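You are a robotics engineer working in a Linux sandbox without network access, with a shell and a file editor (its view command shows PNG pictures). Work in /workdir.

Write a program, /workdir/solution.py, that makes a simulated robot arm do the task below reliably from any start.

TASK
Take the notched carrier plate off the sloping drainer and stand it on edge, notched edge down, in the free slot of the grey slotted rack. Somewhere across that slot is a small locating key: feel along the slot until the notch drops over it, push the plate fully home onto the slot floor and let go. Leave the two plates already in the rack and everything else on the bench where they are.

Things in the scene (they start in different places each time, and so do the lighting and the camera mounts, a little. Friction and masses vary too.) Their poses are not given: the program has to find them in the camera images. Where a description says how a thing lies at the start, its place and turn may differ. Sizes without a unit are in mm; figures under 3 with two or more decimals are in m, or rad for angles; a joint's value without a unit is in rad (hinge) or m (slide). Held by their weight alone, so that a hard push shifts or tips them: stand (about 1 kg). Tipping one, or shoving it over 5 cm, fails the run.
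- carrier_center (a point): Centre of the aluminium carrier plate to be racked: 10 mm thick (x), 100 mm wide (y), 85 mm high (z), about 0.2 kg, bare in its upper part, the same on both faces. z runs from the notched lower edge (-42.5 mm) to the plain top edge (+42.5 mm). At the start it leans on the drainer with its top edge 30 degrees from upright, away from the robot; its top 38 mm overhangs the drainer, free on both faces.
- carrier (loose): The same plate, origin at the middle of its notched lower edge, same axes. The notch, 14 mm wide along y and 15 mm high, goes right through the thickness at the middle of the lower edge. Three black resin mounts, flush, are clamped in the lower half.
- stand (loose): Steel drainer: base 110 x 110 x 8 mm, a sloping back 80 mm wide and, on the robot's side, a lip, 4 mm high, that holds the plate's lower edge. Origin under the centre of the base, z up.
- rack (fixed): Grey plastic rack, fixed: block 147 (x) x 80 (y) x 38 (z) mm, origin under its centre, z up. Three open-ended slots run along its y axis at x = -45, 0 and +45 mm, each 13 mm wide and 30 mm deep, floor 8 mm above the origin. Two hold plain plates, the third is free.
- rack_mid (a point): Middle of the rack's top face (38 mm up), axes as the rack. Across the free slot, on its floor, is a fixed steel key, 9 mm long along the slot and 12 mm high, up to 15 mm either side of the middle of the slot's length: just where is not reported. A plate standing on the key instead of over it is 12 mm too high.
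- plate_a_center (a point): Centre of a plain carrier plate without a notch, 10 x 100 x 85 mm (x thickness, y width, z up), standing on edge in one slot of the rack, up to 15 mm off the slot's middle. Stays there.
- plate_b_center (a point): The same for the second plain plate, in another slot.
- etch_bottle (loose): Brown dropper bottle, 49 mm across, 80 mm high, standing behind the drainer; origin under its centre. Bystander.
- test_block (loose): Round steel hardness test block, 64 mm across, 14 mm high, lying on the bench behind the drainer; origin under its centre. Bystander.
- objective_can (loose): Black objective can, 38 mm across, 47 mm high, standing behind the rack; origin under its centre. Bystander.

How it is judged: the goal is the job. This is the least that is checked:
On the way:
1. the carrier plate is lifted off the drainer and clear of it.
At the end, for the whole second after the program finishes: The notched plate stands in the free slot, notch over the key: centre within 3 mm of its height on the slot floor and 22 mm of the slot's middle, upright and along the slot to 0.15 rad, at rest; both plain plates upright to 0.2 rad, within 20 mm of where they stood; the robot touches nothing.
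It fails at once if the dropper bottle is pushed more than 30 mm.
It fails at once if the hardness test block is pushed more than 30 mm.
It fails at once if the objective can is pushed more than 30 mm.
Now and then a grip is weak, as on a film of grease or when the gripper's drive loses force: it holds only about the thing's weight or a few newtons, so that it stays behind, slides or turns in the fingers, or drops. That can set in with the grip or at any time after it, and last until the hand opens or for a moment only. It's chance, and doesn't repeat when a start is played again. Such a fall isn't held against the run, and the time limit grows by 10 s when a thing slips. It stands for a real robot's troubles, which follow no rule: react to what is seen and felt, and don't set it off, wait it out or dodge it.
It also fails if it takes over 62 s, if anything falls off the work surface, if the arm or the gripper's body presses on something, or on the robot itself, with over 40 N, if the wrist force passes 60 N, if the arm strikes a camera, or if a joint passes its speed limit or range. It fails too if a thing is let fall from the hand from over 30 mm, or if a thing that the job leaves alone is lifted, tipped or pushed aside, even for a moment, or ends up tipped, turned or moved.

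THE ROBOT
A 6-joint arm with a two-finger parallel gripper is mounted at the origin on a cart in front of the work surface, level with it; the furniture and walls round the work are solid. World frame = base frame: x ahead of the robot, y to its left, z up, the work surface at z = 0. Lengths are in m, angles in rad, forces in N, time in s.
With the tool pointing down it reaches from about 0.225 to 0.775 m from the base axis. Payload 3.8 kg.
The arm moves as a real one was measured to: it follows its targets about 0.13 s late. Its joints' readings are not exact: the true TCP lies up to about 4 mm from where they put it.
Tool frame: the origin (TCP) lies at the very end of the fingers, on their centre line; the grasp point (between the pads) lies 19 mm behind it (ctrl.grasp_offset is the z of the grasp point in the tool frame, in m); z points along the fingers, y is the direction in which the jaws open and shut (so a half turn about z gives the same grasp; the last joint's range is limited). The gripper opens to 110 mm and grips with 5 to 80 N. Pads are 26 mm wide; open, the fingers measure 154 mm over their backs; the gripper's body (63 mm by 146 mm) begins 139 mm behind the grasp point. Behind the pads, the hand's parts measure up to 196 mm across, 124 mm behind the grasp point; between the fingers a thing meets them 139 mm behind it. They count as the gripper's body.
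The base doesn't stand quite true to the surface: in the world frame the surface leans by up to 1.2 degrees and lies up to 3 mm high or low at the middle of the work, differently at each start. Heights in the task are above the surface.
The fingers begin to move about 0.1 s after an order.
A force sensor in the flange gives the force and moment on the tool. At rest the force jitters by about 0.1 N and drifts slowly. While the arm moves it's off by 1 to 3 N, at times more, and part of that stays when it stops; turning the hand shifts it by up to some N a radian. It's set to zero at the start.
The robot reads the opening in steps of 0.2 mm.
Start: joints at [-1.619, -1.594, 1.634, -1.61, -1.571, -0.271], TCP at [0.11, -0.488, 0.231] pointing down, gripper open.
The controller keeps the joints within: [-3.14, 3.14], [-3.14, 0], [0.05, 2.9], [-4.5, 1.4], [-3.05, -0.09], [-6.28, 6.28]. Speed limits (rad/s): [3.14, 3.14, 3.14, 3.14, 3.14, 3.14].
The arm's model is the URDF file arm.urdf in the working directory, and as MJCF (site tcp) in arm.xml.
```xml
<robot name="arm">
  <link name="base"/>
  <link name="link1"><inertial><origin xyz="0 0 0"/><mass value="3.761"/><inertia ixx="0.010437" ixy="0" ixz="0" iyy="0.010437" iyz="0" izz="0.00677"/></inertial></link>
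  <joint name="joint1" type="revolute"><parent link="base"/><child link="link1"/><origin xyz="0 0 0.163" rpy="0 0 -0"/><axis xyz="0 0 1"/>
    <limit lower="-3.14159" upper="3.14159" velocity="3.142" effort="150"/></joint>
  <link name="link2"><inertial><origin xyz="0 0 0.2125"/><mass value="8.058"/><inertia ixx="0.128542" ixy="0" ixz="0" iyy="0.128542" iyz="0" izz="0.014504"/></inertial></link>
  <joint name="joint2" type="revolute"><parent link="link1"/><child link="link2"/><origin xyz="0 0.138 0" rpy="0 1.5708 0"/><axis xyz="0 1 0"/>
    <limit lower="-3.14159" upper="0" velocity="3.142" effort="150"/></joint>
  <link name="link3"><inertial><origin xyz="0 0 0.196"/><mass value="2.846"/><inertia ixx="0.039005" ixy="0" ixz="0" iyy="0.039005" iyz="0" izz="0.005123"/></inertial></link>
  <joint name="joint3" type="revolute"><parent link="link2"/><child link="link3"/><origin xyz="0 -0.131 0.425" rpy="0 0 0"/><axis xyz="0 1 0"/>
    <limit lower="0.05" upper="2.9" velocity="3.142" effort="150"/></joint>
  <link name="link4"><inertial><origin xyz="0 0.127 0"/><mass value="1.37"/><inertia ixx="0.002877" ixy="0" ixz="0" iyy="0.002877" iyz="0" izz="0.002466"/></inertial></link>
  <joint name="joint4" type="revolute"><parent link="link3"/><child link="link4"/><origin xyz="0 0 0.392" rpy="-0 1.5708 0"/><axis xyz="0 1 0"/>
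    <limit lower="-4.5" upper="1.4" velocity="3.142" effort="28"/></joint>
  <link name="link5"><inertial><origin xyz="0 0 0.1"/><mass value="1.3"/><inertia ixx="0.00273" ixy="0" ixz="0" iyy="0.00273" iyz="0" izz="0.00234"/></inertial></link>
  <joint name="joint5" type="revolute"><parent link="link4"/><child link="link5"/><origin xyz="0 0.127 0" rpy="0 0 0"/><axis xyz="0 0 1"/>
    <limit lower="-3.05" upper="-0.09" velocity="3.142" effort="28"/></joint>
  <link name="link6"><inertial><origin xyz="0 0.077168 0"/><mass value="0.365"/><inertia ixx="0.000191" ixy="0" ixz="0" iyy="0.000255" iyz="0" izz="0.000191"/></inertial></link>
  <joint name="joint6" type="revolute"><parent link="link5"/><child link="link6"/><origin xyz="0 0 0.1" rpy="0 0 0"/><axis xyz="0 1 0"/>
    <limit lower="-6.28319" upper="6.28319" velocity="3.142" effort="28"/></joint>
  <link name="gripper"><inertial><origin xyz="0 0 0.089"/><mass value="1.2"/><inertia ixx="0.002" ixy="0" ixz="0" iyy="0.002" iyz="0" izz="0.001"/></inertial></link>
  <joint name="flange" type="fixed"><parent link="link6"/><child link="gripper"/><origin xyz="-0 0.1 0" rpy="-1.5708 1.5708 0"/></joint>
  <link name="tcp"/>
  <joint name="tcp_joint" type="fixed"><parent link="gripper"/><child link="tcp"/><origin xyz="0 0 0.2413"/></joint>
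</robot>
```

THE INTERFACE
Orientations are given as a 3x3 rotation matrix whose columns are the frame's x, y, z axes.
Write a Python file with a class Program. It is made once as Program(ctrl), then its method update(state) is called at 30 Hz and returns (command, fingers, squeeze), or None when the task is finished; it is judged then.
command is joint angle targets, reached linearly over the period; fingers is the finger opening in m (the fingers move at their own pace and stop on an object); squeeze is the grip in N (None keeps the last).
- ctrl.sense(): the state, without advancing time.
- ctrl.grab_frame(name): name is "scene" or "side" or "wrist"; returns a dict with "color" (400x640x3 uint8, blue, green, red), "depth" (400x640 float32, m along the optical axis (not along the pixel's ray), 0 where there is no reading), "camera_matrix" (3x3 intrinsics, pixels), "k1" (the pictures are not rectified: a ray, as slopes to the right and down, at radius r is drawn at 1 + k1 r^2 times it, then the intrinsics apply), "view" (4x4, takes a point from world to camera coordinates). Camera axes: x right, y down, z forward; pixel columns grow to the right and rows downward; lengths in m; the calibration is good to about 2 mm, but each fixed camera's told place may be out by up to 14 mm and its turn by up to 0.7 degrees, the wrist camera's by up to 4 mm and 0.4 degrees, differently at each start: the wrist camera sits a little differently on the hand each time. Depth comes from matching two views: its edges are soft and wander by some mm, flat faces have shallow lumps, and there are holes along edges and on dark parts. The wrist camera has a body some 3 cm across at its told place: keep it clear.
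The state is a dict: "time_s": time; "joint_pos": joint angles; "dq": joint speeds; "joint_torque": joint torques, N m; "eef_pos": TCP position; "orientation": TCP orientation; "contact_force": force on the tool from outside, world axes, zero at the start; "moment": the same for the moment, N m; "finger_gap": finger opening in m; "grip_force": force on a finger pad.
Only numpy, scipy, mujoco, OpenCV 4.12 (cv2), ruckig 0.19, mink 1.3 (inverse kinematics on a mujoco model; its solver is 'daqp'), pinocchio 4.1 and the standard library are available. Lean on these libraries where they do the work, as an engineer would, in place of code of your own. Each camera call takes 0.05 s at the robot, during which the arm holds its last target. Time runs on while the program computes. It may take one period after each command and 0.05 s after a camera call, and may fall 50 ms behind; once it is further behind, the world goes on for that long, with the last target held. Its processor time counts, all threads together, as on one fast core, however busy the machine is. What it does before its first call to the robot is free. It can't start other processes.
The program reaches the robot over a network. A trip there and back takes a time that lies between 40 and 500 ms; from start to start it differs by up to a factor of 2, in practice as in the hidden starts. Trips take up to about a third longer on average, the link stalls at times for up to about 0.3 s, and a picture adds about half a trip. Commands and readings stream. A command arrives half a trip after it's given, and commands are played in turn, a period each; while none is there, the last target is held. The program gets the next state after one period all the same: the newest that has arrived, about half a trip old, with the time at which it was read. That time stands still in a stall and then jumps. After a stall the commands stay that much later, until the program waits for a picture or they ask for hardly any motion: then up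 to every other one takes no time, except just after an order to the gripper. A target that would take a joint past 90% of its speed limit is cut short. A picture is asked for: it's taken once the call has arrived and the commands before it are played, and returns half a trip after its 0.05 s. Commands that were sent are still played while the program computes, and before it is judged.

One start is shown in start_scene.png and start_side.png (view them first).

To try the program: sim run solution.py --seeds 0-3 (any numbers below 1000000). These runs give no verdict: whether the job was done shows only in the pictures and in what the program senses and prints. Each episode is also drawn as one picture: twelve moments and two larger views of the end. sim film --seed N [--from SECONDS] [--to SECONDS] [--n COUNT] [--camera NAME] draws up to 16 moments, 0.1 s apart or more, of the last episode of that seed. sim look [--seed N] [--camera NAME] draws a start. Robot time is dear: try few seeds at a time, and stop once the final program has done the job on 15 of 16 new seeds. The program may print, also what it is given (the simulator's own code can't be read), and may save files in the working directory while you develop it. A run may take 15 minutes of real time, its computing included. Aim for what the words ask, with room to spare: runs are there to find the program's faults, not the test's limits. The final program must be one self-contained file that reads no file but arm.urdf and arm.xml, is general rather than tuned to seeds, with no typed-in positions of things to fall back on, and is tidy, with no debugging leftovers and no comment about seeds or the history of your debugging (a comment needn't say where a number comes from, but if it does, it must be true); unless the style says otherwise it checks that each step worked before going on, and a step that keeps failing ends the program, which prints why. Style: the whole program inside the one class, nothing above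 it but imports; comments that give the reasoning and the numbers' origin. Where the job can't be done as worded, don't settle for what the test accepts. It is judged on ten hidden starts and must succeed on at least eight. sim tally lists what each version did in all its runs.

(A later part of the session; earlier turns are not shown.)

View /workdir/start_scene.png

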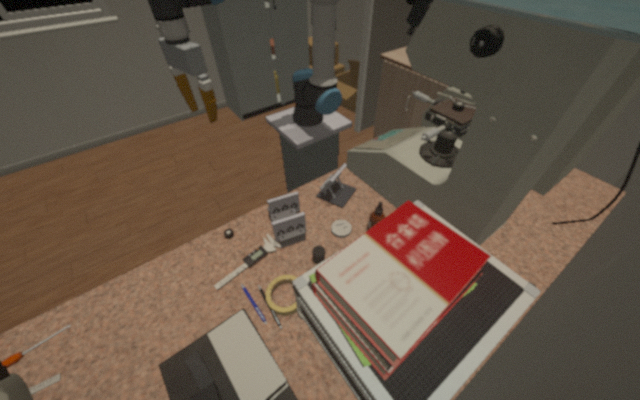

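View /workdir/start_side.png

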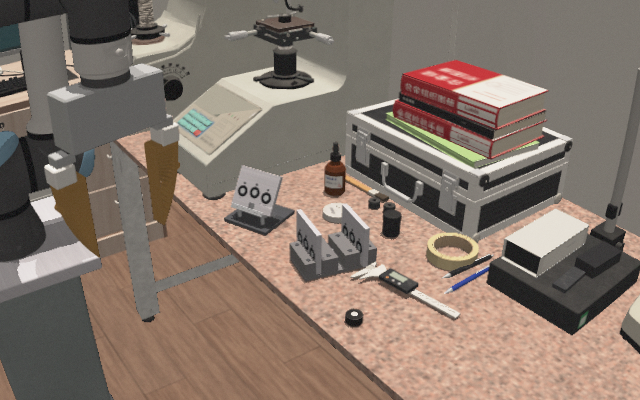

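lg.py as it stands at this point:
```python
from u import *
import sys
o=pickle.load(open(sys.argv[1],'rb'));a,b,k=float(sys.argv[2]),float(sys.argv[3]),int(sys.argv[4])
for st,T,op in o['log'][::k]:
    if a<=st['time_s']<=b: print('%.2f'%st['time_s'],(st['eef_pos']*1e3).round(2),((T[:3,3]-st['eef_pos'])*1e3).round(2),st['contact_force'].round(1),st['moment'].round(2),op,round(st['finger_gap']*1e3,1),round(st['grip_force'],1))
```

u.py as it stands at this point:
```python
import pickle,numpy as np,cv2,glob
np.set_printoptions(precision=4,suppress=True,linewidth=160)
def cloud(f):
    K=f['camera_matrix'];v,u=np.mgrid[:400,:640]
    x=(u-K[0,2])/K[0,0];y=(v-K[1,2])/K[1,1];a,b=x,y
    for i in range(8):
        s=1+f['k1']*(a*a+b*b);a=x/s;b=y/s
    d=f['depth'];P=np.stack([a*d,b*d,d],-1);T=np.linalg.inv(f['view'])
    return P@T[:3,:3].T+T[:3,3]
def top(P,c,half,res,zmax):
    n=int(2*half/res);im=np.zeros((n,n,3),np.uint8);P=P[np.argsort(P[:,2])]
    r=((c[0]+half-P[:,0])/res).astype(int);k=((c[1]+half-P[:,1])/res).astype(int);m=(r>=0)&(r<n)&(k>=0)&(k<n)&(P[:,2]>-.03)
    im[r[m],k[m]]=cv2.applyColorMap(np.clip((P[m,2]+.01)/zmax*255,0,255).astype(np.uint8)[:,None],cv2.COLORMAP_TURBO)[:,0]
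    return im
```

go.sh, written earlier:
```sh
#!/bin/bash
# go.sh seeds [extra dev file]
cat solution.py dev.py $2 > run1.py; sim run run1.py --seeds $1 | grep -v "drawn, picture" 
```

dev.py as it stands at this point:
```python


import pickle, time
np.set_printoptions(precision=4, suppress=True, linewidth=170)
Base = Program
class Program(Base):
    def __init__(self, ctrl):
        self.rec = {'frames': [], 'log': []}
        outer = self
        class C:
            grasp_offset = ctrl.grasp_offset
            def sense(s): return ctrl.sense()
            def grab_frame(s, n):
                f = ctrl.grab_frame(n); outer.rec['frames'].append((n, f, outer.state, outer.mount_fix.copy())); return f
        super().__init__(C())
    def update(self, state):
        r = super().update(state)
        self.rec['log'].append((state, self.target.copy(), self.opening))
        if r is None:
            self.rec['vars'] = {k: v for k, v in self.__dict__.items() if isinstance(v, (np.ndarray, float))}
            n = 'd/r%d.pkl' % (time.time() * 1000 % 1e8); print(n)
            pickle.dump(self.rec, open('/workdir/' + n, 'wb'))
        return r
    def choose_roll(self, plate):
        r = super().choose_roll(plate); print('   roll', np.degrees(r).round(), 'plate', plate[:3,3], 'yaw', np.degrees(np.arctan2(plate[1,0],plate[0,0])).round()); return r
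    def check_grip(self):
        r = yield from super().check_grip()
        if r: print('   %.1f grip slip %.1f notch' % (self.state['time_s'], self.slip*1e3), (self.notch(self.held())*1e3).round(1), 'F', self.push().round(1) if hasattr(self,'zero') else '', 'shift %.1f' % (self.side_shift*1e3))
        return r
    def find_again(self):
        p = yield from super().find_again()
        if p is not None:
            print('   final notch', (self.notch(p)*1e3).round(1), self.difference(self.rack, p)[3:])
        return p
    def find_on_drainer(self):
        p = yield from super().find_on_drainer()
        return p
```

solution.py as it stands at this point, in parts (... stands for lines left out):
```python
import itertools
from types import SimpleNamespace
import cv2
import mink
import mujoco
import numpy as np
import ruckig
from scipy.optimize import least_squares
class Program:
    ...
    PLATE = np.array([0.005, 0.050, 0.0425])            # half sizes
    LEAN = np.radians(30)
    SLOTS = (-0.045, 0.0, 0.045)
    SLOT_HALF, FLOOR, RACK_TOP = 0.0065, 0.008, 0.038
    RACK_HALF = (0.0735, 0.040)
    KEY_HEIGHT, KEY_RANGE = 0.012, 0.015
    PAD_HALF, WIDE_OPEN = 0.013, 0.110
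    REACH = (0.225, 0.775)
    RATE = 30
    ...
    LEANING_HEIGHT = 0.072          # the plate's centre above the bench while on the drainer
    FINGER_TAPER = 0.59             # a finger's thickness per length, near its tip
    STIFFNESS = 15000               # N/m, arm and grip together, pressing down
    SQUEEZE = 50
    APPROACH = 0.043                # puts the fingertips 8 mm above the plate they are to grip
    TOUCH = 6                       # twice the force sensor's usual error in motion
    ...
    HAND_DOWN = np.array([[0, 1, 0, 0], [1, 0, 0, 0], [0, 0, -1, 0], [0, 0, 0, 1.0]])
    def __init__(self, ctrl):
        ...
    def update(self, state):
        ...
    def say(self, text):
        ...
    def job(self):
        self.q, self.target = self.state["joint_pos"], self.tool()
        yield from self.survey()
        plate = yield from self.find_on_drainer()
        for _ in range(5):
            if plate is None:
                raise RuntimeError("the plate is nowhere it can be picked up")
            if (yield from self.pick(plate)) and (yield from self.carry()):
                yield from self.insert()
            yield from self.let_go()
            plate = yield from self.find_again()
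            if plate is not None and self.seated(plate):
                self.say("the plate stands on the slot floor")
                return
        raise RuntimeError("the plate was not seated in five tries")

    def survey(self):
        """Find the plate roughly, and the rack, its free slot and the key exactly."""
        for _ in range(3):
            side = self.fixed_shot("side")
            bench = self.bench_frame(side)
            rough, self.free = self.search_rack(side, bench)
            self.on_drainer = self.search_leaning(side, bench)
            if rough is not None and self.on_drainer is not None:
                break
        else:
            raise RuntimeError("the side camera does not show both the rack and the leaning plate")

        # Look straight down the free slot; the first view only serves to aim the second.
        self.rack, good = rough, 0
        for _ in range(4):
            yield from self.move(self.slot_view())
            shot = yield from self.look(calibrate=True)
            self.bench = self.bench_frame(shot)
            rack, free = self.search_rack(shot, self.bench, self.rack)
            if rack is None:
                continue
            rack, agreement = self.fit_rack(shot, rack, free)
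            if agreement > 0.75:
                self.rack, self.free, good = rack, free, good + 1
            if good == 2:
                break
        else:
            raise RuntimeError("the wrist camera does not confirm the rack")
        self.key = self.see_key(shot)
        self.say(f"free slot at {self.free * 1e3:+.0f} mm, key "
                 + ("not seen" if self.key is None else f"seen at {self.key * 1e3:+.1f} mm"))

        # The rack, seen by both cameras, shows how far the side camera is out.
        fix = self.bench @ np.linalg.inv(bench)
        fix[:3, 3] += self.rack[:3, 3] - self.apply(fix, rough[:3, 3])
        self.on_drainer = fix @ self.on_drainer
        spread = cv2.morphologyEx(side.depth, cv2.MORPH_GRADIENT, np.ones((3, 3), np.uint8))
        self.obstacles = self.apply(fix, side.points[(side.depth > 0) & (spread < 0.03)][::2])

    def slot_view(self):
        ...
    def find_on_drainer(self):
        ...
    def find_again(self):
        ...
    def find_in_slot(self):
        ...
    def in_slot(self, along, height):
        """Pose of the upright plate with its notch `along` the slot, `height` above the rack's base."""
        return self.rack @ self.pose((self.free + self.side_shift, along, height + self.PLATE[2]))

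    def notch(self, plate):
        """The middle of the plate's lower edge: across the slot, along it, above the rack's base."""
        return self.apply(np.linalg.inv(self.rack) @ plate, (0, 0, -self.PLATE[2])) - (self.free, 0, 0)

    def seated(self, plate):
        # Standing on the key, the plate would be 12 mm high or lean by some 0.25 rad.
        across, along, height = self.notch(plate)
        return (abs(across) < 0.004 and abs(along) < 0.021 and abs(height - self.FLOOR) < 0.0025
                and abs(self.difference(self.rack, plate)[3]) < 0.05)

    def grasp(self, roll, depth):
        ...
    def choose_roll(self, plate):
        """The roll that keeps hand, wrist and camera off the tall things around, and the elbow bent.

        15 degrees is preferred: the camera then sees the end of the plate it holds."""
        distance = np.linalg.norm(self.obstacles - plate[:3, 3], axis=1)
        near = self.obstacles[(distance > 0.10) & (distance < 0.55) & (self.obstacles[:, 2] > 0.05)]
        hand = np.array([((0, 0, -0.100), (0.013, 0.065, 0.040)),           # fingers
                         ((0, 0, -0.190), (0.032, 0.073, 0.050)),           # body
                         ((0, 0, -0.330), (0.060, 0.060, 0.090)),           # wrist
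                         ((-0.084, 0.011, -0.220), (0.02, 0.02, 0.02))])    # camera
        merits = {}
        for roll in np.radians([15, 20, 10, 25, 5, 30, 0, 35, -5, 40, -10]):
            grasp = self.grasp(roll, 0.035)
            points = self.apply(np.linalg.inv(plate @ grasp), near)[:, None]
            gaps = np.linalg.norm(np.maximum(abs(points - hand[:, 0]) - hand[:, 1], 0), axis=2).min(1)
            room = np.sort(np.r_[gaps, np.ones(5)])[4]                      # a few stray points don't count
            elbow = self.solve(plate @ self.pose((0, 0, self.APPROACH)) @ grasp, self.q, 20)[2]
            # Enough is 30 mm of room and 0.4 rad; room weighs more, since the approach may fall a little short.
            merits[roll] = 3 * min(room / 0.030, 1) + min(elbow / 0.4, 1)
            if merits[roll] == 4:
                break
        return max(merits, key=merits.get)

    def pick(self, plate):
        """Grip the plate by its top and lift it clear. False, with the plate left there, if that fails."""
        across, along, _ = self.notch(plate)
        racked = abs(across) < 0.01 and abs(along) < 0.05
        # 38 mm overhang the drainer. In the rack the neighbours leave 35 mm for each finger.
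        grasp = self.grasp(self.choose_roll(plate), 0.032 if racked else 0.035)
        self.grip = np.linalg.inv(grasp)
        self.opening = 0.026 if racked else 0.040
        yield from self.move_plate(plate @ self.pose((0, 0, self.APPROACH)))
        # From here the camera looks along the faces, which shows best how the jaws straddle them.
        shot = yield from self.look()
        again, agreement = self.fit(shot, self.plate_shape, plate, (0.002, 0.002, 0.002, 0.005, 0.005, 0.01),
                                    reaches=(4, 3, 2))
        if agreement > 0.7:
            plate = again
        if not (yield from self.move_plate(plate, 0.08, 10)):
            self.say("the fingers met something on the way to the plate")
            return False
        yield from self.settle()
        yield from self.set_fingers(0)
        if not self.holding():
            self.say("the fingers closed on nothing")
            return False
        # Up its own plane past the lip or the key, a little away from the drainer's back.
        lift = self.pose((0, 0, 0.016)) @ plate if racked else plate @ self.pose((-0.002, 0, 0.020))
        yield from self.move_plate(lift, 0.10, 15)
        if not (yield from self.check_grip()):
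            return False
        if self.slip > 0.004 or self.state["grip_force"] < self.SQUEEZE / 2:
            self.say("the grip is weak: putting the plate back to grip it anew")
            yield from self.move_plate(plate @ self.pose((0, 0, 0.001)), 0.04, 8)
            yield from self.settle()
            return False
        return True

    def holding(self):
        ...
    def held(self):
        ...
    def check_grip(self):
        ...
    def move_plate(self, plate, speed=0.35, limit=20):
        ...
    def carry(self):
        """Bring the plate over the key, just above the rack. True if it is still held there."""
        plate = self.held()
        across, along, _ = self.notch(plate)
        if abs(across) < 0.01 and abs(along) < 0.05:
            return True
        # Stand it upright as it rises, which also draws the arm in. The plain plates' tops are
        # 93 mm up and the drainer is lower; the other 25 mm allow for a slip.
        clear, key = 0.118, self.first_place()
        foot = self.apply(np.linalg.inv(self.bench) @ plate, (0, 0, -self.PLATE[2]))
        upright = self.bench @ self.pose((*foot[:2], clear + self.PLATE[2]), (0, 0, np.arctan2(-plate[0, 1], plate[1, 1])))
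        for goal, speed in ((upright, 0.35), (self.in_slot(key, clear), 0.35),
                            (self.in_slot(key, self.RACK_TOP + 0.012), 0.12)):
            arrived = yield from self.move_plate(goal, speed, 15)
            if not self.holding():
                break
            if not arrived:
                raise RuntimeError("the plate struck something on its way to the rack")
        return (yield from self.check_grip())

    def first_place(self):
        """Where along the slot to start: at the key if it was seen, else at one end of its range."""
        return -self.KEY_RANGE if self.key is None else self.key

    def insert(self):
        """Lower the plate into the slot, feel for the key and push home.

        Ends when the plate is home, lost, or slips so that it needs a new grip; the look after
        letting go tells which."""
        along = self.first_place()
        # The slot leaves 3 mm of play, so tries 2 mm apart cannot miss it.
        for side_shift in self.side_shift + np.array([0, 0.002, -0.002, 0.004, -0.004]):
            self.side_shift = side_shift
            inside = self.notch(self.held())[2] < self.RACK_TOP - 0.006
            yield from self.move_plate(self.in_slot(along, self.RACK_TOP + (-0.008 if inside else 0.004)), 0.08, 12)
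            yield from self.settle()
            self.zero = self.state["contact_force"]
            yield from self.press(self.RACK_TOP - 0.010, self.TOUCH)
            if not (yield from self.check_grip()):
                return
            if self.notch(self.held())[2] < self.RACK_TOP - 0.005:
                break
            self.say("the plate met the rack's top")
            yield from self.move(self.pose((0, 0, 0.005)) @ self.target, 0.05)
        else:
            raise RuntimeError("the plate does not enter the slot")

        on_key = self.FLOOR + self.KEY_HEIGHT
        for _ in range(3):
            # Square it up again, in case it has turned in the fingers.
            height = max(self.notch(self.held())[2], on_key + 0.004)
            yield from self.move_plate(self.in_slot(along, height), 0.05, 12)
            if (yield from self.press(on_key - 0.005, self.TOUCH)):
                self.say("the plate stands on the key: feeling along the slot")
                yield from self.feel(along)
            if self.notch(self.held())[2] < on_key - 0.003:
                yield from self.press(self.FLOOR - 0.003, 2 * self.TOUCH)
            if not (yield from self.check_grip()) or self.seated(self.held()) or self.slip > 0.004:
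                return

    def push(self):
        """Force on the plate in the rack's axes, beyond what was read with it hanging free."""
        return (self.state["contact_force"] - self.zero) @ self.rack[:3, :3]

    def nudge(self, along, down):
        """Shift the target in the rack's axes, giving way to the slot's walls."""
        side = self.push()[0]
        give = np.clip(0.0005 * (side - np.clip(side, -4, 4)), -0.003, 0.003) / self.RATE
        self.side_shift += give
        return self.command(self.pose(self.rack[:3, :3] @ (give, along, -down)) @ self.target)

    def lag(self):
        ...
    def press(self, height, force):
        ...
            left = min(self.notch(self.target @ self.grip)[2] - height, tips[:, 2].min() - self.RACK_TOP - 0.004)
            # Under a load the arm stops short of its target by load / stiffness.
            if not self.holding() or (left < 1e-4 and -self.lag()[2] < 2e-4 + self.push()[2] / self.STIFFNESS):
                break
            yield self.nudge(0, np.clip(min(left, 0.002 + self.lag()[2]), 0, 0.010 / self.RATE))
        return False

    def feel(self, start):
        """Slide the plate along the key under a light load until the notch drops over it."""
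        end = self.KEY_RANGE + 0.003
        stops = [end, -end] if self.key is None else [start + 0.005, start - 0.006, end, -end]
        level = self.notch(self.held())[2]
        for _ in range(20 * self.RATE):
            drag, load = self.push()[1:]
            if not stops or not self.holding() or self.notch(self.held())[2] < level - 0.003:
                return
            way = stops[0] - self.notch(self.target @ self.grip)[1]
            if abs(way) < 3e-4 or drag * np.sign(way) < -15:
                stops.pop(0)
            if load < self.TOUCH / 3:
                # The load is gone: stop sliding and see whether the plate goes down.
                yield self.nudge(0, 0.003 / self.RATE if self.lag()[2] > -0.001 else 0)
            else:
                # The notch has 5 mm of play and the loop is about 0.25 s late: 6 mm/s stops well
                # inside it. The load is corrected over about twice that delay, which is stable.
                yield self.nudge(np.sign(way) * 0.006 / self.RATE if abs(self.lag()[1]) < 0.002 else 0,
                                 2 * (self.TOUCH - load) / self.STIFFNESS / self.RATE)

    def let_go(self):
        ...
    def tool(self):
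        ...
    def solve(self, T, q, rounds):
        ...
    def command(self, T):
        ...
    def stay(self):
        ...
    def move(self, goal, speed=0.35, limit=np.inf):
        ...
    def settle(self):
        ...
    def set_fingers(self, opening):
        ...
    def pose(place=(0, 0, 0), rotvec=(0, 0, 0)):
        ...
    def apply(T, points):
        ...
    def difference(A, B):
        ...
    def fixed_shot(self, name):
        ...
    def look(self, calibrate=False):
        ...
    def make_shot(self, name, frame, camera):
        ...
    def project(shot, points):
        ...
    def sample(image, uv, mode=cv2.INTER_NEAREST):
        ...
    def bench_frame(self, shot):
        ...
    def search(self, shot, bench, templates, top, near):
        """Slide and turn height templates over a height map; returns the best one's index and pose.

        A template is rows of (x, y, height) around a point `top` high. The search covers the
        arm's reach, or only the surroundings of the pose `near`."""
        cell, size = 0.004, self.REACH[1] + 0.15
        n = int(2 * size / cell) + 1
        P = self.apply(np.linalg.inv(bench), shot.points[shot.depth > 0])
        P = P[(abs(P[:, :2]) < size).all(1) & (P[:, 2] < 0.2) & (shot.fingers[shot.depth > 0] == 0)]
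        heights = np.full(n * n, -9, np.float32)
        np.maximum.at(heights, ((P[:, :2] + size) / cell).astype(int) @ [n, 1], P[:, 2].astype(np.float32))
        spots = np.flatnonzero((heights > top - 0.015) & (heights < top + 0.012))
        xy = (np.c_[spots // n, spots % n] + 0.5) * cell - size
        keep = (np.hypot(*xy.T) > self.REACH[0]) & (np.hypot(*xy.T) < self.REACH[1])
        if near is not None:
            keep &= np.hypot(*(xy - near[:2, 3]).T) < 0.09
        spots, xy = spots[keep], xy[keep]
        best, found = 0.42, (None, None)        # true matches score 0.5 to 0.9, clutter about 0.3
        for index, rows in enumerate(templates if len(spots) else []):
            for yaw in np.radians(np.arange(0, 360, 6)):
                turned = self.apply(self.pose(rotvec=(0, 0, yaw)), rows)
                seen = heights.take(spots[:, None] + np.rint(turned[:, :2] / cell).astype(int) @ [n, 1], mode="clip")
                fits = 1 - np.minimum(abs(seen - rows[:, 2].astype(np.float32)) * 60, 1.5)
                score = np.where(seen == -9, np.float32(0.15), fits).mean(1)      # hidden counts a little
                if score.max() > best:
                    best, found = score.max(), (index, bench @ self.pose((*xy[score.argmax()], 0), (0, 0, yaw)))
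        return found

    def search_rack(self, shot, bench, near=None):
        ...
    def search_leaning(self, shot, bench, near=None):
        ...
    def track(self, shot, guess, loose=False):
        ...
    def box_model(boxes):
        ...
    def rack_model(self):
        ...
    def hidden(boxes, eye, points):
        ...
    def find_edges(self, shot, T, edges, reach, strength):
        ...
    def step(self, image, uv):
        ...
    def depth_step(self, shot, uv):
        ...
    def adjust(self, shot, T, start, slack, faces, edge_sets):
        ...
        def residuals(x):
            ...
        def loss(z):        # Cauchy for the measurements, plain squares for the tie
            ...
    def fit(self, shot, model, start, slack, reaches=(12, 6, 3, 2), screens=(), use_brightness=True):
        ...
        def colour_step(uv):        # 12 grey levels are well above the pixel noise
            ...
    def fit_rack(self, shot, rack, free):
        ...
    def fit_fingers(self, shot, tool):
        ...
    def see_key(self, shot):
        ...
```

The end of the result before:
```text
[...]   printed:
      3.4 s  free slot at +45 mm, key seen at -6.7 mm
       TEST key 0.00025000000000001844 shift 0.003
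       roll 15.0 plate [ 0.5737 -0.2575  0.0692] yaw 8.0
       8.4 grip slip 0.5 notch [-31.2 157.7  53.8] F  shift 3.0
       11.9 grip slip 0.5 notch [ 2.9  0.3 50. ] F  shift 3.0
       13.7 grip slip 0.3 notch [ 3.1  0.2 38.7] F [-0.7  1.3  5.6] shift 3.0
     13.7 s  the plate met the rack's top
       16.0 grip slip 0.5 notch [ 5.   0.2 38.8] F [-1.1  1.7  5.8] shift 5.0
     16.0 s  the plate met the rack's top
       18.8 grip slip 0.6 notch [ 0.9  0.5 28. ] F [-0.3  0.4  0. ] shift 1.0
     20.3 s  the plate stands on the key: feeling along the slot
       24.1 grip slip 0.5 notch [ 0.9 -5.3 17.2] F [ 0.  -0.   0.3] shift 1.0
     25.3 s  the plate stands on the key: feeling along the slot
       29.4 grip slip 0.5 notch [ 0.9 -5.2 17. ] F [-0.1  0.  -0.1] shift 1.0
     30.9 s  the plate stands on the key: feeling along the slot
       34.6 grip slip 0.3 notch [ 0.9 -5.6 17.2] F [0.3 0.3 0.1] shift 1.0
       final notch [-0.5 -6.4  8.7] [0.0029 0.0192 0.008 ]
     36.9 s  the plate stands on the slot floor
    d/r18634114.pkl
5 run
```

```bash
cd /workdir; python - <<'E'
s=open('solution.py').read()
def between(a,b,new):
    global s
    i=s.index(a);j=s.index(b,i);s=s[:i]+new+s[j:]
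def rep(a,b):
    global s
    assert s.count(a)==1,a
    s=s.replace(a,b)
between('    def insert','    def push','''    def insert(self):
        """Lower the plate into the slot, feel for the key and push home.

        Ends when the plate is home, lost, or slips so that it needs a new grip; the look after
        letting go tells which."""
        if not (yield from self.enter_slot()):
            return
        on_key = self.FLOOR + self.KEY_HEIGHT
        for _ in range(2):
            # Square it up again, in case it has turned in the fingers.
            height = max(self.notch(self.held())[2], on_key + 0.004)
            yield from self.move_plate(self.in_slot(self.first_place(), height), 0.05, 12)
            over_key = not (yield from self.press(on_key - 0.005, self.TOUCH))
            if not over_key:
                self.say("the plate stands on the key: feeling along the slot")
                over_key = yield from self.feel()
            if over_key:
                yield from self.press(self.FLOOR - 0.003, 2 * self.TOUCH)
            if not (yield from self.check_grip()) or self.seated(self.held()) or self.slip > 0.004:
                return

    def enter_slot(self):
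        """Get the plate's lower edge 10 mm into the slot. False if the plate is lost."""
        # The slot leaves 3 mm of play, so tries 2 mm apart cannot step over it.
        for side_shift in self.side_shift + np.array([0, 0.002, -0.002, 0.004, -0.004]):
            self.side_shift = side_shift
            inside = self.notch(self.held())[2] < self.RACK_TOP - 0.005
            height = self.RACK_TOP + (-0.008 if inside else 0.004)
            yield from self.move_plate(self.in_slot(self.first_place(), height), 0.08, 12)
            yield from self.settle()
            self.zero = self.state["contact_force"]
            yield from self.press(self.RACK_TOP - 0.010, self.TOUCH)
            # A weak grip would slide instead of pushing back, so the camera has the last word.
            if not (yield from self.check_grip()):
                return False
            if self.notch(self.held())[2] < self.RACK_TOP - 0.005:
                return True
            self.say("the plate met the rack's top")
            yield from self.move(self.pose((0, 0, 0.004)) @ self.target, 0.05)
        raise RuntimeError("the plate does not enter the slot")

''')
rep('''    def feel(self, start):
        """Slide the plate along the key under a light load until the notch drops over it."""
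        end = self.KEY_RANGE + 0.003
        stops = [end, -end] if self.key is None else [start + 0.005, start - 0.006, end, -end]
''','''    def feel(self):
        """Slide the plate on the key under a light load. True once the notch drops over it."""
        end = self.KEY_RANGE + 0.003
        stops = [end, -end] if self.key is None else [*np.clip(self.key + np.array([0.005, -0.008]), -end, end), -end, end]
''')
rep('''            if not stops or not self.holding() or self.notch(self.held())[2] < level - 0.003:
                return
''','''            _, along, height = self.notch(self.held())
            if not stops or not self.holding():
                break
            if height < level - 0.003:
                self.key = along
                return True
''')
rep('''                                 2 * (self.TOUCH - load) / self.STIFFNESS / self.RATE)
''','''                                 2 * (self.TOUCH - load) / self.STIFFNESS / self.RATE)
        return False
''')
rep('''        across, along, _ = self.notch(plate)
        racked = abs(across) < 0.01 and abs(along) < 0.05
''','''        racked = self.racked(plate)
''')
rep('''        across, along, _ = self.notch(plate)
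        if abs(across) < 0.01 and abs(along) < 0.05:
''','''        if self.racked(plate):
''')
rep('''    def seated(self''','''    def racked(self, plate):
        """Whether the plate is in or just above the free slot, however it stands there."""
        across, along, _ = self.notch(plate)
        return abs(across) < 0.01 and abs(along) < 0.05

    def seated(self''')
open('solution.py','w').write(s)
d=open('dev.py').read()
d=d.replace("        if r is None:\n","        if r is None:\n            self.ctrl.grab_frame('side')\n")
open('dev.py','w').write(d)
E
./go.sh 1,4,9,12 f1.py
```

```text
seed 1: ran (35.34 s, 0.11 s of it while the program computed)
  peaks (forces smoothed over 0.04 s; joint_speed as a share of its limit): {'wrist_N': 20.56, 'joint_speed': 0.44}
  printed:
      2.8 s  free slot at -45 mm, key seen at -3.0 mm
       TEST key 0.004000000000000022 shift 0.003
       roll 15.0 plate [ 0.4694 -0.2225  0.0714] yaw -16.0
      7.9 s  the plate moved 4 mm in the fingers
       7.9 grip slip 4.2 notch [ 54.7 210.   49.8] F  shift 3.0
      7.9 s  the grip is weak: putting the plate back to grip it anew
       final notch [ 49.7 212.6  33.6] [ 0.1379  0.5072 -0.5335]
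       roll 15.0 plate [ 0.4694 -0.2225  0.0712] yaw -16.0
       15.2 grip slip 0.6 notch [ 56.5 208.8  53.4] F  shift 3.0
       18.6 grip slip 0.4 notch [ 2.9  4.1 49.9] F  shift 3.0
       20.1 grip slip 0.2 notch [ 3.   3.9 38.9] F [-1.3  1.1  7.2] shift 3.0
     20.1 s  the plate met the rack's top
       22.0 grip slip 0.2 notch [ 5.  4. 39.] F [-0.5  1.1  7.4] shift 5.0
     22.0 s  the plate met the rack's top
       24.5 grip slip 0.3 notch [ 0.9  4.  27.9] F [-0.6  0.2 -0.2] shift 1.0
     25.9 s  the plate stands on the key: feeling along the slot
       31.4 grip slip 0.2 notch [ 1.2 -1.8  8.9] F [-1.5  5.6 13.3] shift 1.0
       final notch [-0.1 -0.7  8.8] [-0.0003  0.009   0.0032]
     33.8 s  the plate stands on the slot floor
    d/r18702810.pkl
seed 4: ran (33.32 s, 0.05 s of it while the program computed)
  peaks (forces smoothed over 0.04 s; joint_speed as a share of its limit): {'wrist_N': 17.61, 'joint_speed': 0.51}
  printed:
      3.0 s  free slot at +0 mm, key seen at +11.0 mm
       TEST key None shift 0
       roll 15.0 plate [ 0.5085 -0.2764  0.0734] yaw -8.0
      8.1 s  the plate moved 19 mm in the fingers
       8.1 grip slip 19.3 notch [-59.7 130.7  36.8] F  shift 0.0
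      8.1 s  the grip is weak: putting the plate back to grip it anew
       final notch [-58.1 130.7  34.1] [-0.0383  0.5319  0.1208]
       roll 15.0 plate [ 0.5083 -0.2764  0.0735] yaw -8.0
       15.2 grip slip 0.6 notch [-50.2 131.5  53.9] F  shift 0.0
       18.4 grip slip 0.6 notch [ -0.2 -14.7  49.9] F  shift 0.0
       20.8 grip slip 0.3 notch [ -0.1 -14.9  28. ] F [-0.  -0.3  0.1] shift 0.0
     22.4 s  the plate stands on the key: feeling along the slot
       29.3 grip slip 0.2 notch [ 0.3 10.6  8.4] F [-1.8  0.4 11.8] shift 0.0
       final notch [-1.8 10.9  8.6] [-0.0024  0.0164  0.0145]
     31.7 s  the plate stands on the slot floor
    d/r18701572.pkl
seed 9: ran (26.24 s, 0.1 s of it while the program computed)
  peaks (forces smoothed over 0.04 s; joint_speed as a share of its limit): {'wrist_N': 16.84, 'joint_speed': 0.39}
  printed:
      3.2 s  free slot at +0 mm, key seen at -14.0 mm
       TEST key None shift 0.003
       roll 15.0 plate [ 0.4488 -0.2452  0.0712] yaw 6.0
       8.5 grip slip 1.2 notch [-82.  173.3  53.4] F  shift 3.0
       11.9 grip slip 0.5 notch [  2.9 -14.7  50. ] F  shift 3.0
       13.9 grip slip 0.4 notch [  3.  -15.   38.1] F [-1.2  0.3  5.6] shift 3.0
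     13.9 s  the plate met the rack's top
       15.9 grip slip 0.4 notch [  5.  -14.9  38.3] F [-0.6  0.5  6.3] shift 5.0
     15.9 s  the plate met the rack's top
       18.8 grip slip 0.1 notch [  0.9 -15.   28. ] F [ 0.   0.4 -0. ] shift 1.0
       22.1 grip slip 0.5 notch [  1.1 -15.    8.2] F [-2.1  2.  10.8] shift 1.0
       final notch [  0.5 -15.4   8.3] [0.0005 0.0036 0.0061]
     24.6 s  the plate stands on the slot floor
    d/r18693765.pkl
seed 12: ran (35.39 s, 0.05 s of it while the program computed)
  peaks (forces smoothed over 0.04 s; joint_speed as a share of its limit): {'wrist_N': 19.01, 'joint_speed': 0.38}
  printed:
      3.1 s  free slot at +0 mm, key seen at +12.5 mm
       TEST key None shift 0
       roll 15.0 plate [ 0.4638 -0.2186  0.0694] yaw 11.0
      8.3 s  the plate moved 4 mm in the fingers
       8.3 grip slip 4.3 notch [-80.5 166.3  49.8] F  shift 0.0
      8.3 s  the grip is weak: putting the plate back to grip it anew
       final notch [-85.6 164.3  33.9] [-0.1058  0.5123  0.3833]
       roll 15.0 plate [ 0.4639 -0.2184  0.0695] yaw 11.0
       15.9 grip slip 0.7 notch [-78.7 167.2  53.4] F  shift 0.0
       19.3 grip slip 0.3 notch [ -0.2 -14.9  49.9] F  shift 0.0
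       21.9 grip slip 0.5 notch [ -0.2 -14.9  28. ] F [ 0.4 -0.1 -0. ] shift 0.0
     23.7 s  the plate stands on the key: feeling along the slot
       31.1 grip slip 0.2 notch [ 0.3 11.8  8.3] F [-2.2  0.8 12.5] shift 0.0
       final notch [-0.9 11.2  8.3] [-0.0158  0.0053  0.0074]
     33.7 s  the plate stands on the slot floor
    d/r18697421.pkl
4 run
```

```bash
cd /workdir; python lg.py d/r18702810.pkl 6.9 8 2 | cut -c1-140; python lg.py d/r18697421.pkl 7.3 8.4 2| cut -c1-140; cat > df.py <<'E'
from u import *
import sys
rows=[]
for fn in sys.argv[1:]:
    o=pickle.load(open(fn,'rb'));S=[f['color'][130:320,180:460] for n,f,_,_ in o['frames'] if n=='side'];a,b=S[0],S[-1]
    rows.append(cv2.resize(np.hstack([a,b,np.clip(cv2.absdiff(a,b).astype(int)*4,0,255).astype(np.uint8)]),None,fx=2,fy=2,interpolation=cv2.INTER_CUBIC))
cv2.imwrite('m.png',np.vstack(rows))
E
python df.py d/r18702810.pkl d/r18701572.pkl d/r18693765.pkl d/r18697421.pkl
```

View /workdir/m.png

```text
6.92 [ 475.71 -219.13   81.92] [-0.01  0.01 -0.03] [-2.1 -2.4 -3.7] [-1.07 -1.04  0.03] 0 40.1 0.0
6.99 [ 475.7  -219.12   81.91] [-0.01  0.   -0.02] [-1.9 -2.4 -3.7] [-1.06 -1.04  0.03] 0 38.4 0.0
7.06 [ 475.7  -219.12   81.9 ] [-0.01  0.   -0.  ] [-1.9 -2.4 -3.7] [-1.08 -1.05  0.03] 0 20.2 0.0
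7.12 [ 475.75 -219.14   81.87] [-0.04  0.02  0.05] [-2.  -2.8 -4.9] [-1.33 -1.31  0.03] 0 7.9 50.0
7.18 [ 475.76 -219.14   81.86] [ 0.35 -0.1   0.93] [-1.6 -2.8 -4.1] [-1.16 -1.26 -0.03] 0 7.9 50.0
7.25 [ 475.77 -219.14   81.87] [ 1.75 -0.49  4.01] [-1.7 -2.6 -4.3] [-1.2  -1.28 -0.02] 0 7.9 50.0
7.33 [ 475.84 -219.09   82.08] [ 3.86 -1.15  8.56] [-2.3 -2.7 -5.9] [-1.35 -1.35  0.04] 0 8.9 20.3
7.38 [ 476.28 -219.21   83.12] [ 5.65 -1.66 12.41] [-2.4 -2.8 -6. ] [-1.34 -1.4   0.01] 0 9.1 16.9
7.45 [ 477.55 -219.59   85.87] [ 5.93 -1.71 13.03] [-2.1 -2.4 -6. ] [-1.34 -1.44 -0.01] 0 8.9 16.7
7.53 [ 479.65 -220.23   90.46] [ 4.32 -1.21  9.52] [-2.8 -2.9 -6.3] [-1.35 -1.34  0.04] 0 7.4 50.0
7.59 [ 481.64 -220.83   94.64] [ 2.36 -0.61  5.41] [-2.  -2.8 -6. ] [-1.32 -1.33  0.01] 0 7.4 50.0
7.65 [ 482.91 -221.21   97.32] [ 1.09 -0.24  2.72] [-1.8 -3.3 -5.4] [-1.32 -1.32  0.01] 0 7.4 50.0
7.72 [ 483.65 -221.4    98.94] [ 0.35 -0.04  1.11] [-1.9 -2.6 -5.3] [-1.32 -1.34  0.04] 0 7.4 50.0
7.79 [ 483.92 -221.45   99.61] [0.08 0.01 0.44] [-2.1 -2.8 -5.6] [-1.33 -1.33  0.03] 0 7.4 50.0
7.85 [ 483.97 -221.46   99.78] [0.03 0.01 0.26] [-2.2 -2.5 -5.8] [-1.34 -1.35  0.04] 0 7.4 50.0
7.92 [ 484.   -221.45   99.87] [-0.01  0.01  0.15] [-2.2 -2.8 -5.9] [-1.33 -1.33  0.04] 0 7.4 50.0
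7.36 [ 467.52 -212.78   80.07] [ 0.    0.   -0.01] [-0.7  0.4  1.7] [-0.43 -1.37  0.01] 0 38.4 0.0
7.42 [ 467.53 -212.78   80.06] [-0.  0. -0.] [-0.5  0.3  1.5] [-0.42 -1.39  0.01] 0 23.0 0.0
7.49 [ 467.59 -212.76   80.04] [-0.05 -0.02  0.06] [-0.2  0.7  1.2] [-0.35 -1.6  -0.08] 0 7.9 50.0
7.56 [ 467.6  -212.76   80.03] [0.32 0.06 0.94] [0.  0.4 1. ] [-0.41 -1.6  -0.05] 0 7.9 50.0
7.62 [ 467.6  -212.76   80.03] [1.66 0.35 4.07] [0.2 0.4 1.1] [-0.42 -1.61 -0.04] 0 7.9 50.0
7.68 [ 467.59 -212.73   80.08] [3.75 0.77 8.86] [-0.5  0.1 -0.2] [-0.49 -1.66  0.  ] 0 8.6 23.8
7.76 [ 467.85 -212.58   80.7 ] [ 5.6   1.08 13.18] [-0.5  0.5 -1. ] [-0.49 -1.81 -0.02] 0 9.1 15.9
7.83 [ 468.74 -212.39   82.83] [ 6.18  1.21 14.47] [-0.3  0.6 -1.1] [-0.49 -1.85 -0.01] 0 9.1 15.6
7.89 [ 470.32 -212.09   86.53] [ 5.07  1.01 11.87] [-0.6  0.  -1.6] [-0.52 -1.81  0.01] 0 7.4 50.0
7.96 [ 472.28 -211.74   90.92] [3.15 0.66 7.55] [-1.   0.5 -0.9] [-0.52 -1.79  0.01] 0 7.4 50.0
8.03 [ 473.96 -211.45   94.68] [1.46 0.37 3.78] [-0.3  0.1 -0.8] [-0.5  -1.79 -0.  ] 0 7.4 50.0
8.09 [ 474.93 -211.26   96.9 ] [0.49 0.18 1.57] [-0.8  0.4 -0.9] [-0.52 -1.8  -0.01] 0 7.4 50.0
8.16 [ 475.3  -211.14   97.82] [0.12 0.06 0.65] [-0.7  0.5 -1.2] [-0.52 -1.79 -0.  ] 0 7.4 50.0
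8.22 [ 475.4  -211.08   98.14] [0.03 0.01 0.33] [-0.6  0.6 -1.6] [-0.52 -1.79 -0.  ] 0 7.4 50.0
8.29 [ 475.43 -211.06   98.25] [-0.   -0.01  0.21] [-0.7  0.4 -1.3] [-0.53 -1.79  0.01] 0 7.4 50.0
```

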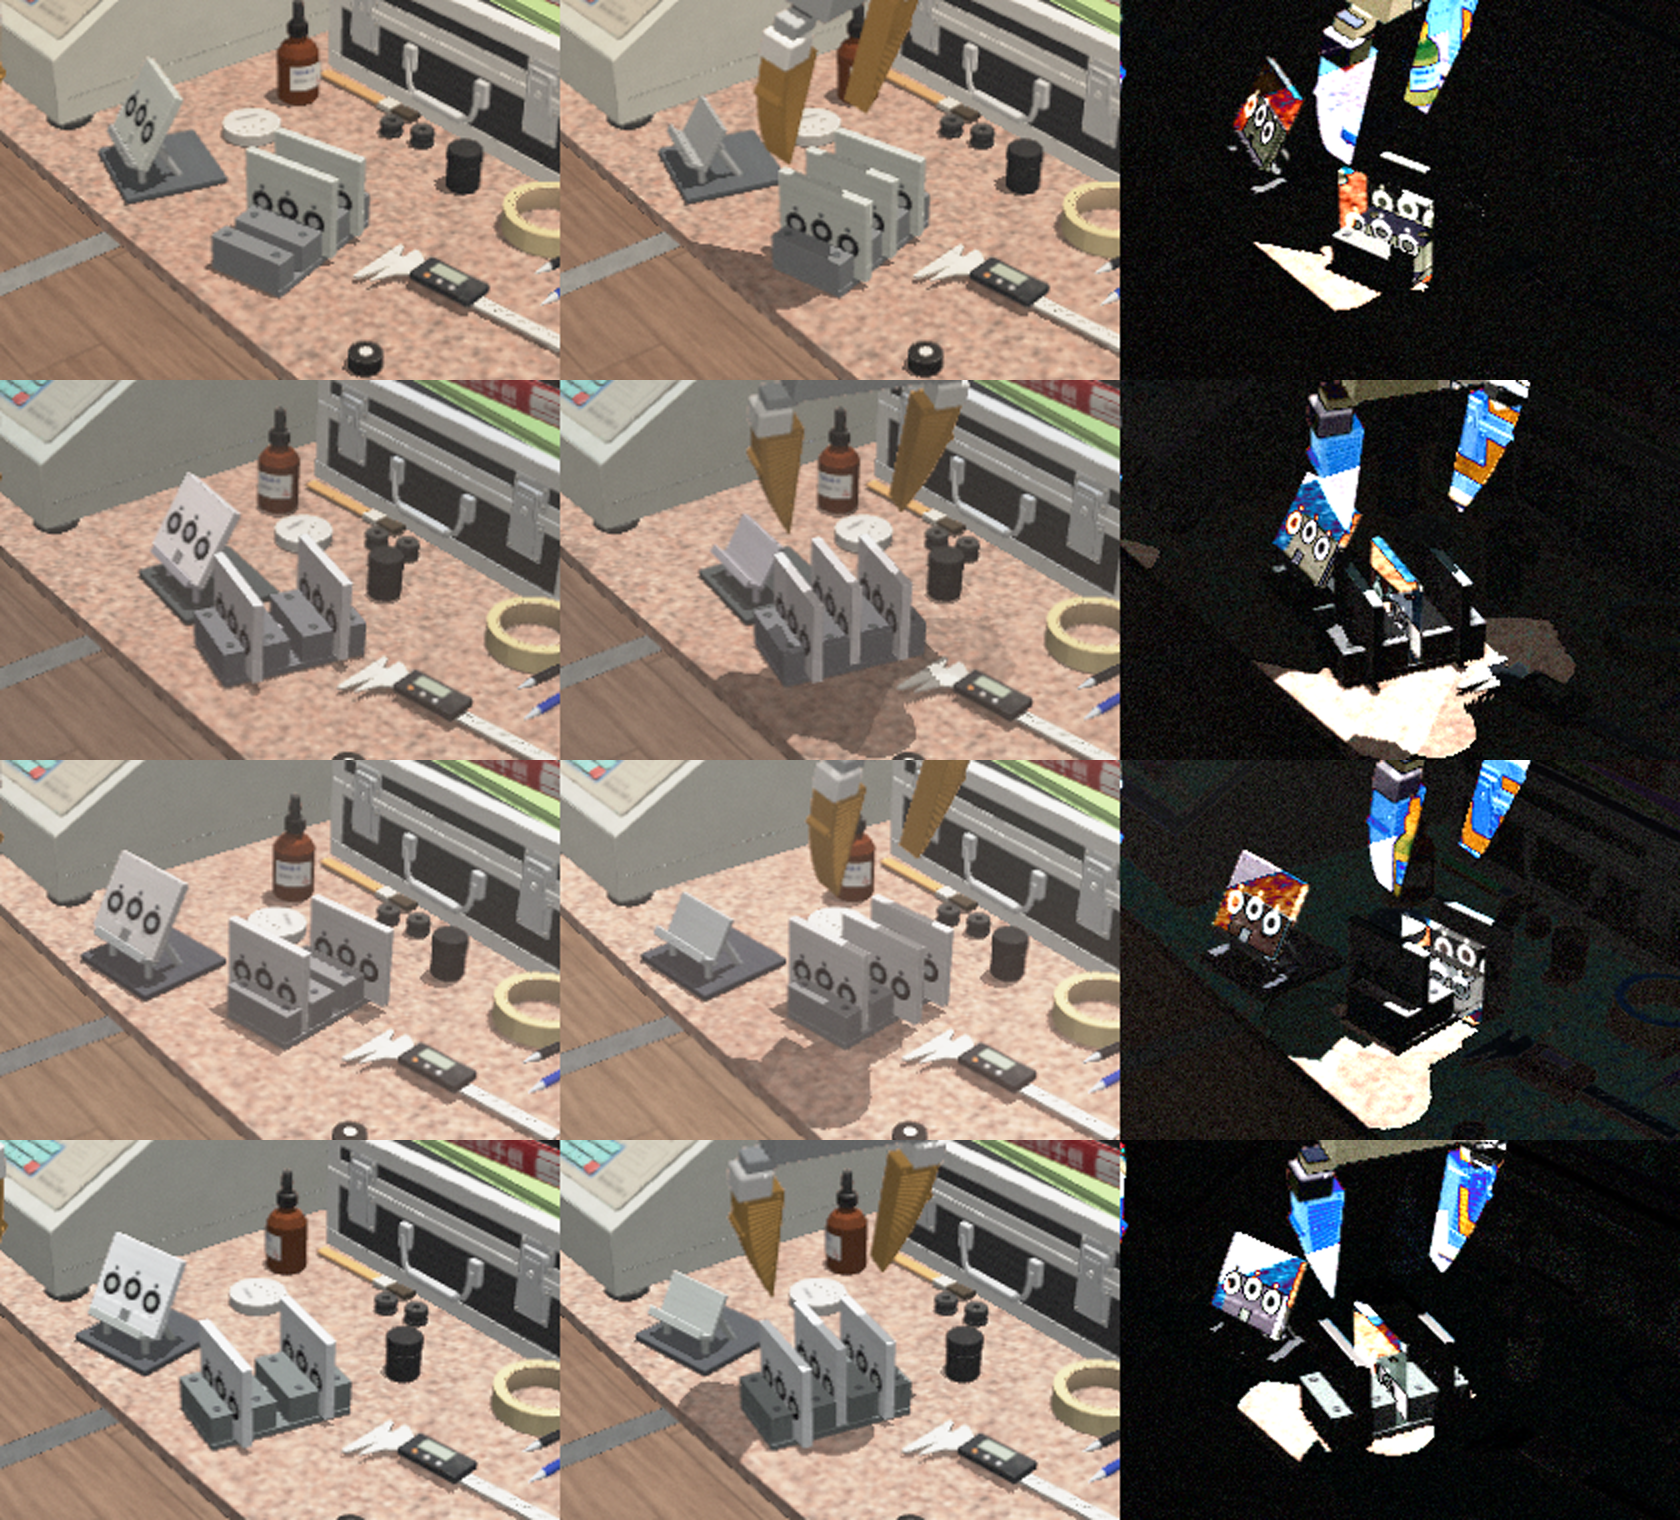

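```bash
cd /workdir; cat > off.py <<'E'
from u import *
import types
src=open('solution.py').read().replace("        return found\n","        self.best = best\n        return found\n").replace("            if merits[roll] == 4:","            self.info[roll] = (room, elbow)\n            if merits[roll] == 4:")
ns={};exec(src,ns);p=ns['Program'](types.SimpleNamespace(grasp_offset=-.0189));p.info={}
hand = np.array([((0, 0, -0.100), (0.013, 0.065, 0.040)),((0, 0, -0.190), (0.032, 0.073, 0.050)),((0, 0, -0.330), (0.060, 0.060, 0.090)),((-0.084, 0.011, -0.220), (0.02, 0.02, 0.02))])
seen=set()
for fn in sorted(glob.glob('d/r18*.pkl'))[::-1]:
    o=pickle.load(open(fn,'rb'));v=o['vars'];k=tuple((v['rack'][:2,3]*200).round())
    if k in seen: continue
    seen.add(k);f=o['frames'][0][1];s=p.make_shot('side',f,np.linalg.inv(f['view']));b=p.bench_frame(s)
    r,free=p.search_rack(s,b);a=p.best;l=p.search_leaning(s,b);c=p.best
    ob=v['obstacles'];ob=ob[(ob[:,2]>.125)&(ob[:,0]>.38)&(ob[:,0]<1)&(ob[:,1]<.1)];m=[]
    for st,T,op in o['log'][::4]:
        P=p.apply(np.linalg.inv(T),ob)[:,None];h=hand.copy();h[1,1,1]=max(.073,.043+st['finger_gap']/2)
        m.append(np.sort(np.linalg.norm(np.maximum(abs(P-h[:,0])-h[:,1],0),axis=2).min(1))[4])
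    print(fn,'scores %.2f %.2f'%(a,c),'free ok',free==v['free'],'min room %.0f'%(min(m)*1e3),v['on_drainer'][:2,3],v['rack'][:2,3])
p.obstacles=v['obstacles'];p.q=o['log'][140][0]['joint_pos']
for x in (.44,.60):
  for y in (-.29,-.19):
    for yaw in (-35,0,20,35):
        p.info={};r=p.choose_roll(p.pose((x,y,.072),(0,0,np.radians(yaw)))@p.pose(rotvec=(0,p.LEAN,0)));print(x,y,yaw,np.degrees(r).round(),np.round(p.info[r],3))
E
python off.py
```

```text
d/r18702810.pkl scores 0.65 0.73 free ok True min room 106 [ 0.4694 -0.2225] [ 0.4992 -0.4229]
d/r18701572.pkl scores 0.65 0.61 free ok True min room 104 [ 0.5083 -0.2764] [ 0.5092 -0.4148]
d/r18697421.pkl scores 0.66 0.68 free ok True min room 68 [ 0.4639 -0.2184] [ 0.4955 -0.401 ]
d/r18693765.pkl scores 0.54 0.67 free ok True min room 121 [ 0.4488 -0.2452] [ 0.5438 -0.405 ]
d/r18634114.pkl scores 0.55 0.60 free ok True min room 31 [ 0.5737 -0.2575] [ 0.5728 -0.4171]
d/r18628916.pkl scores 0.66 0.67 free ok True min room 140 [ 0.4584 -0.2501] [ 0.5076 -0.4062]
d/r18606695.pkl scores 0.70 0.68 free ok True min room 97 [ 0.4825 -0.2609] [ 0.5658 -0.4008]
d/r18510980.pkl scores 0.67 0.67 free ok True min room 94 [ 0.4653 -0.27  ] [ 0.5858 -0.3958]
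d/r18492940.pkl scores 0.58 0.72 free ok True min room 100 [ 0.4687 -0.2438] [ 0.5545 -0.4263]
d/r18491947.pkl scores 0.65 0.63 free ok True min room 25 [ 0.5706 -0.263 ] [ 0.528  -0.4252]
d/r18491086.pkl scores 0.65 0.59 free ok True min room 13 [ 0.5802 -0.2705] [ 0.5207 -0.4143]
d/r18486472.pkl scores 0.57 0.66 free ok True min room 128 [ 0.467  -0.2608] [ 0.533  -0.4214]
d/r18332104.pkl scores 0.65 0.62 free ok True min room 24 [ 0.5888 -0.2027] [ 0.4855 -0.4185]
d/r18330459.pkl scores 0.67 0.65 free ok True min room 83 [ 0.4557 -0.2265] [ 0.5102 -0.3912]
d/r18316007.pkl scores 0.68 0.58 free ok True min room 16 [ 0.4845 -0.2009] [ 0.4733 -0.3476]
d/r18311081.pkl scores 0.64 0.60 free ok True min room 86 [ 0.5224 -0.2441] [ 0.5295 -0.4161]
d/r18295727.pkl scores 0.71 0.61 free ok True min room 37 [ 0.48   -0.2207] [ 0.4986 -0.3806]
d/r18253201.pkl scores 0.64 0.70 free ok True min room 147 [ 0.4485 -0.2604] [ 0.553  -0.4143]
d/r18234961.pkl scores 0.66 0.58 free ok True min room 54 [ 0.5247 -0.2366] [ 0.4703 -0.3955]
d/r18232237.pkl scores 0.66 0.59 free ok True min room 10 [ 0.5771 -0.2085] [ 0.49   -0.3804]
0.44 -0.29 -35 15.0 [0.032 1.126]
0.44 -0.29 0 15.0 [0.063 1.074]
0.44 -0.29 20 15.0 [0.065 1.167]
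0.44 -0.29 35 15.0 [0.042 1.283]
0.44 -0.19 -35 15.0 [0.086 1.362]
0.44 -0.19 0 15.0 [0.066 1.257]
0.44 -0.19 20 20.0 [0.031 1.241]
0.44 -0.19 35 40.0 [0.031 1.031]
0.6 -0.29 -35 25.0 [0.075 0.429]
0.6 -0.29 0 -5.0 [0.035 0.518]
0.6 -0.29 20 0.0 [0.028 0.706]
0.6 -0.29 35 10.0 [0.028 0.635]
0.6 -0.19 -35 15.0 [0.05  0.752]
0.6 -0.19 0 15.0 [0.009 0.409]
0.6 -0.19 20 15.0 [0.009 0.465]
0.6 -0.19 35 30.0 [0.011 0.05 ]
```

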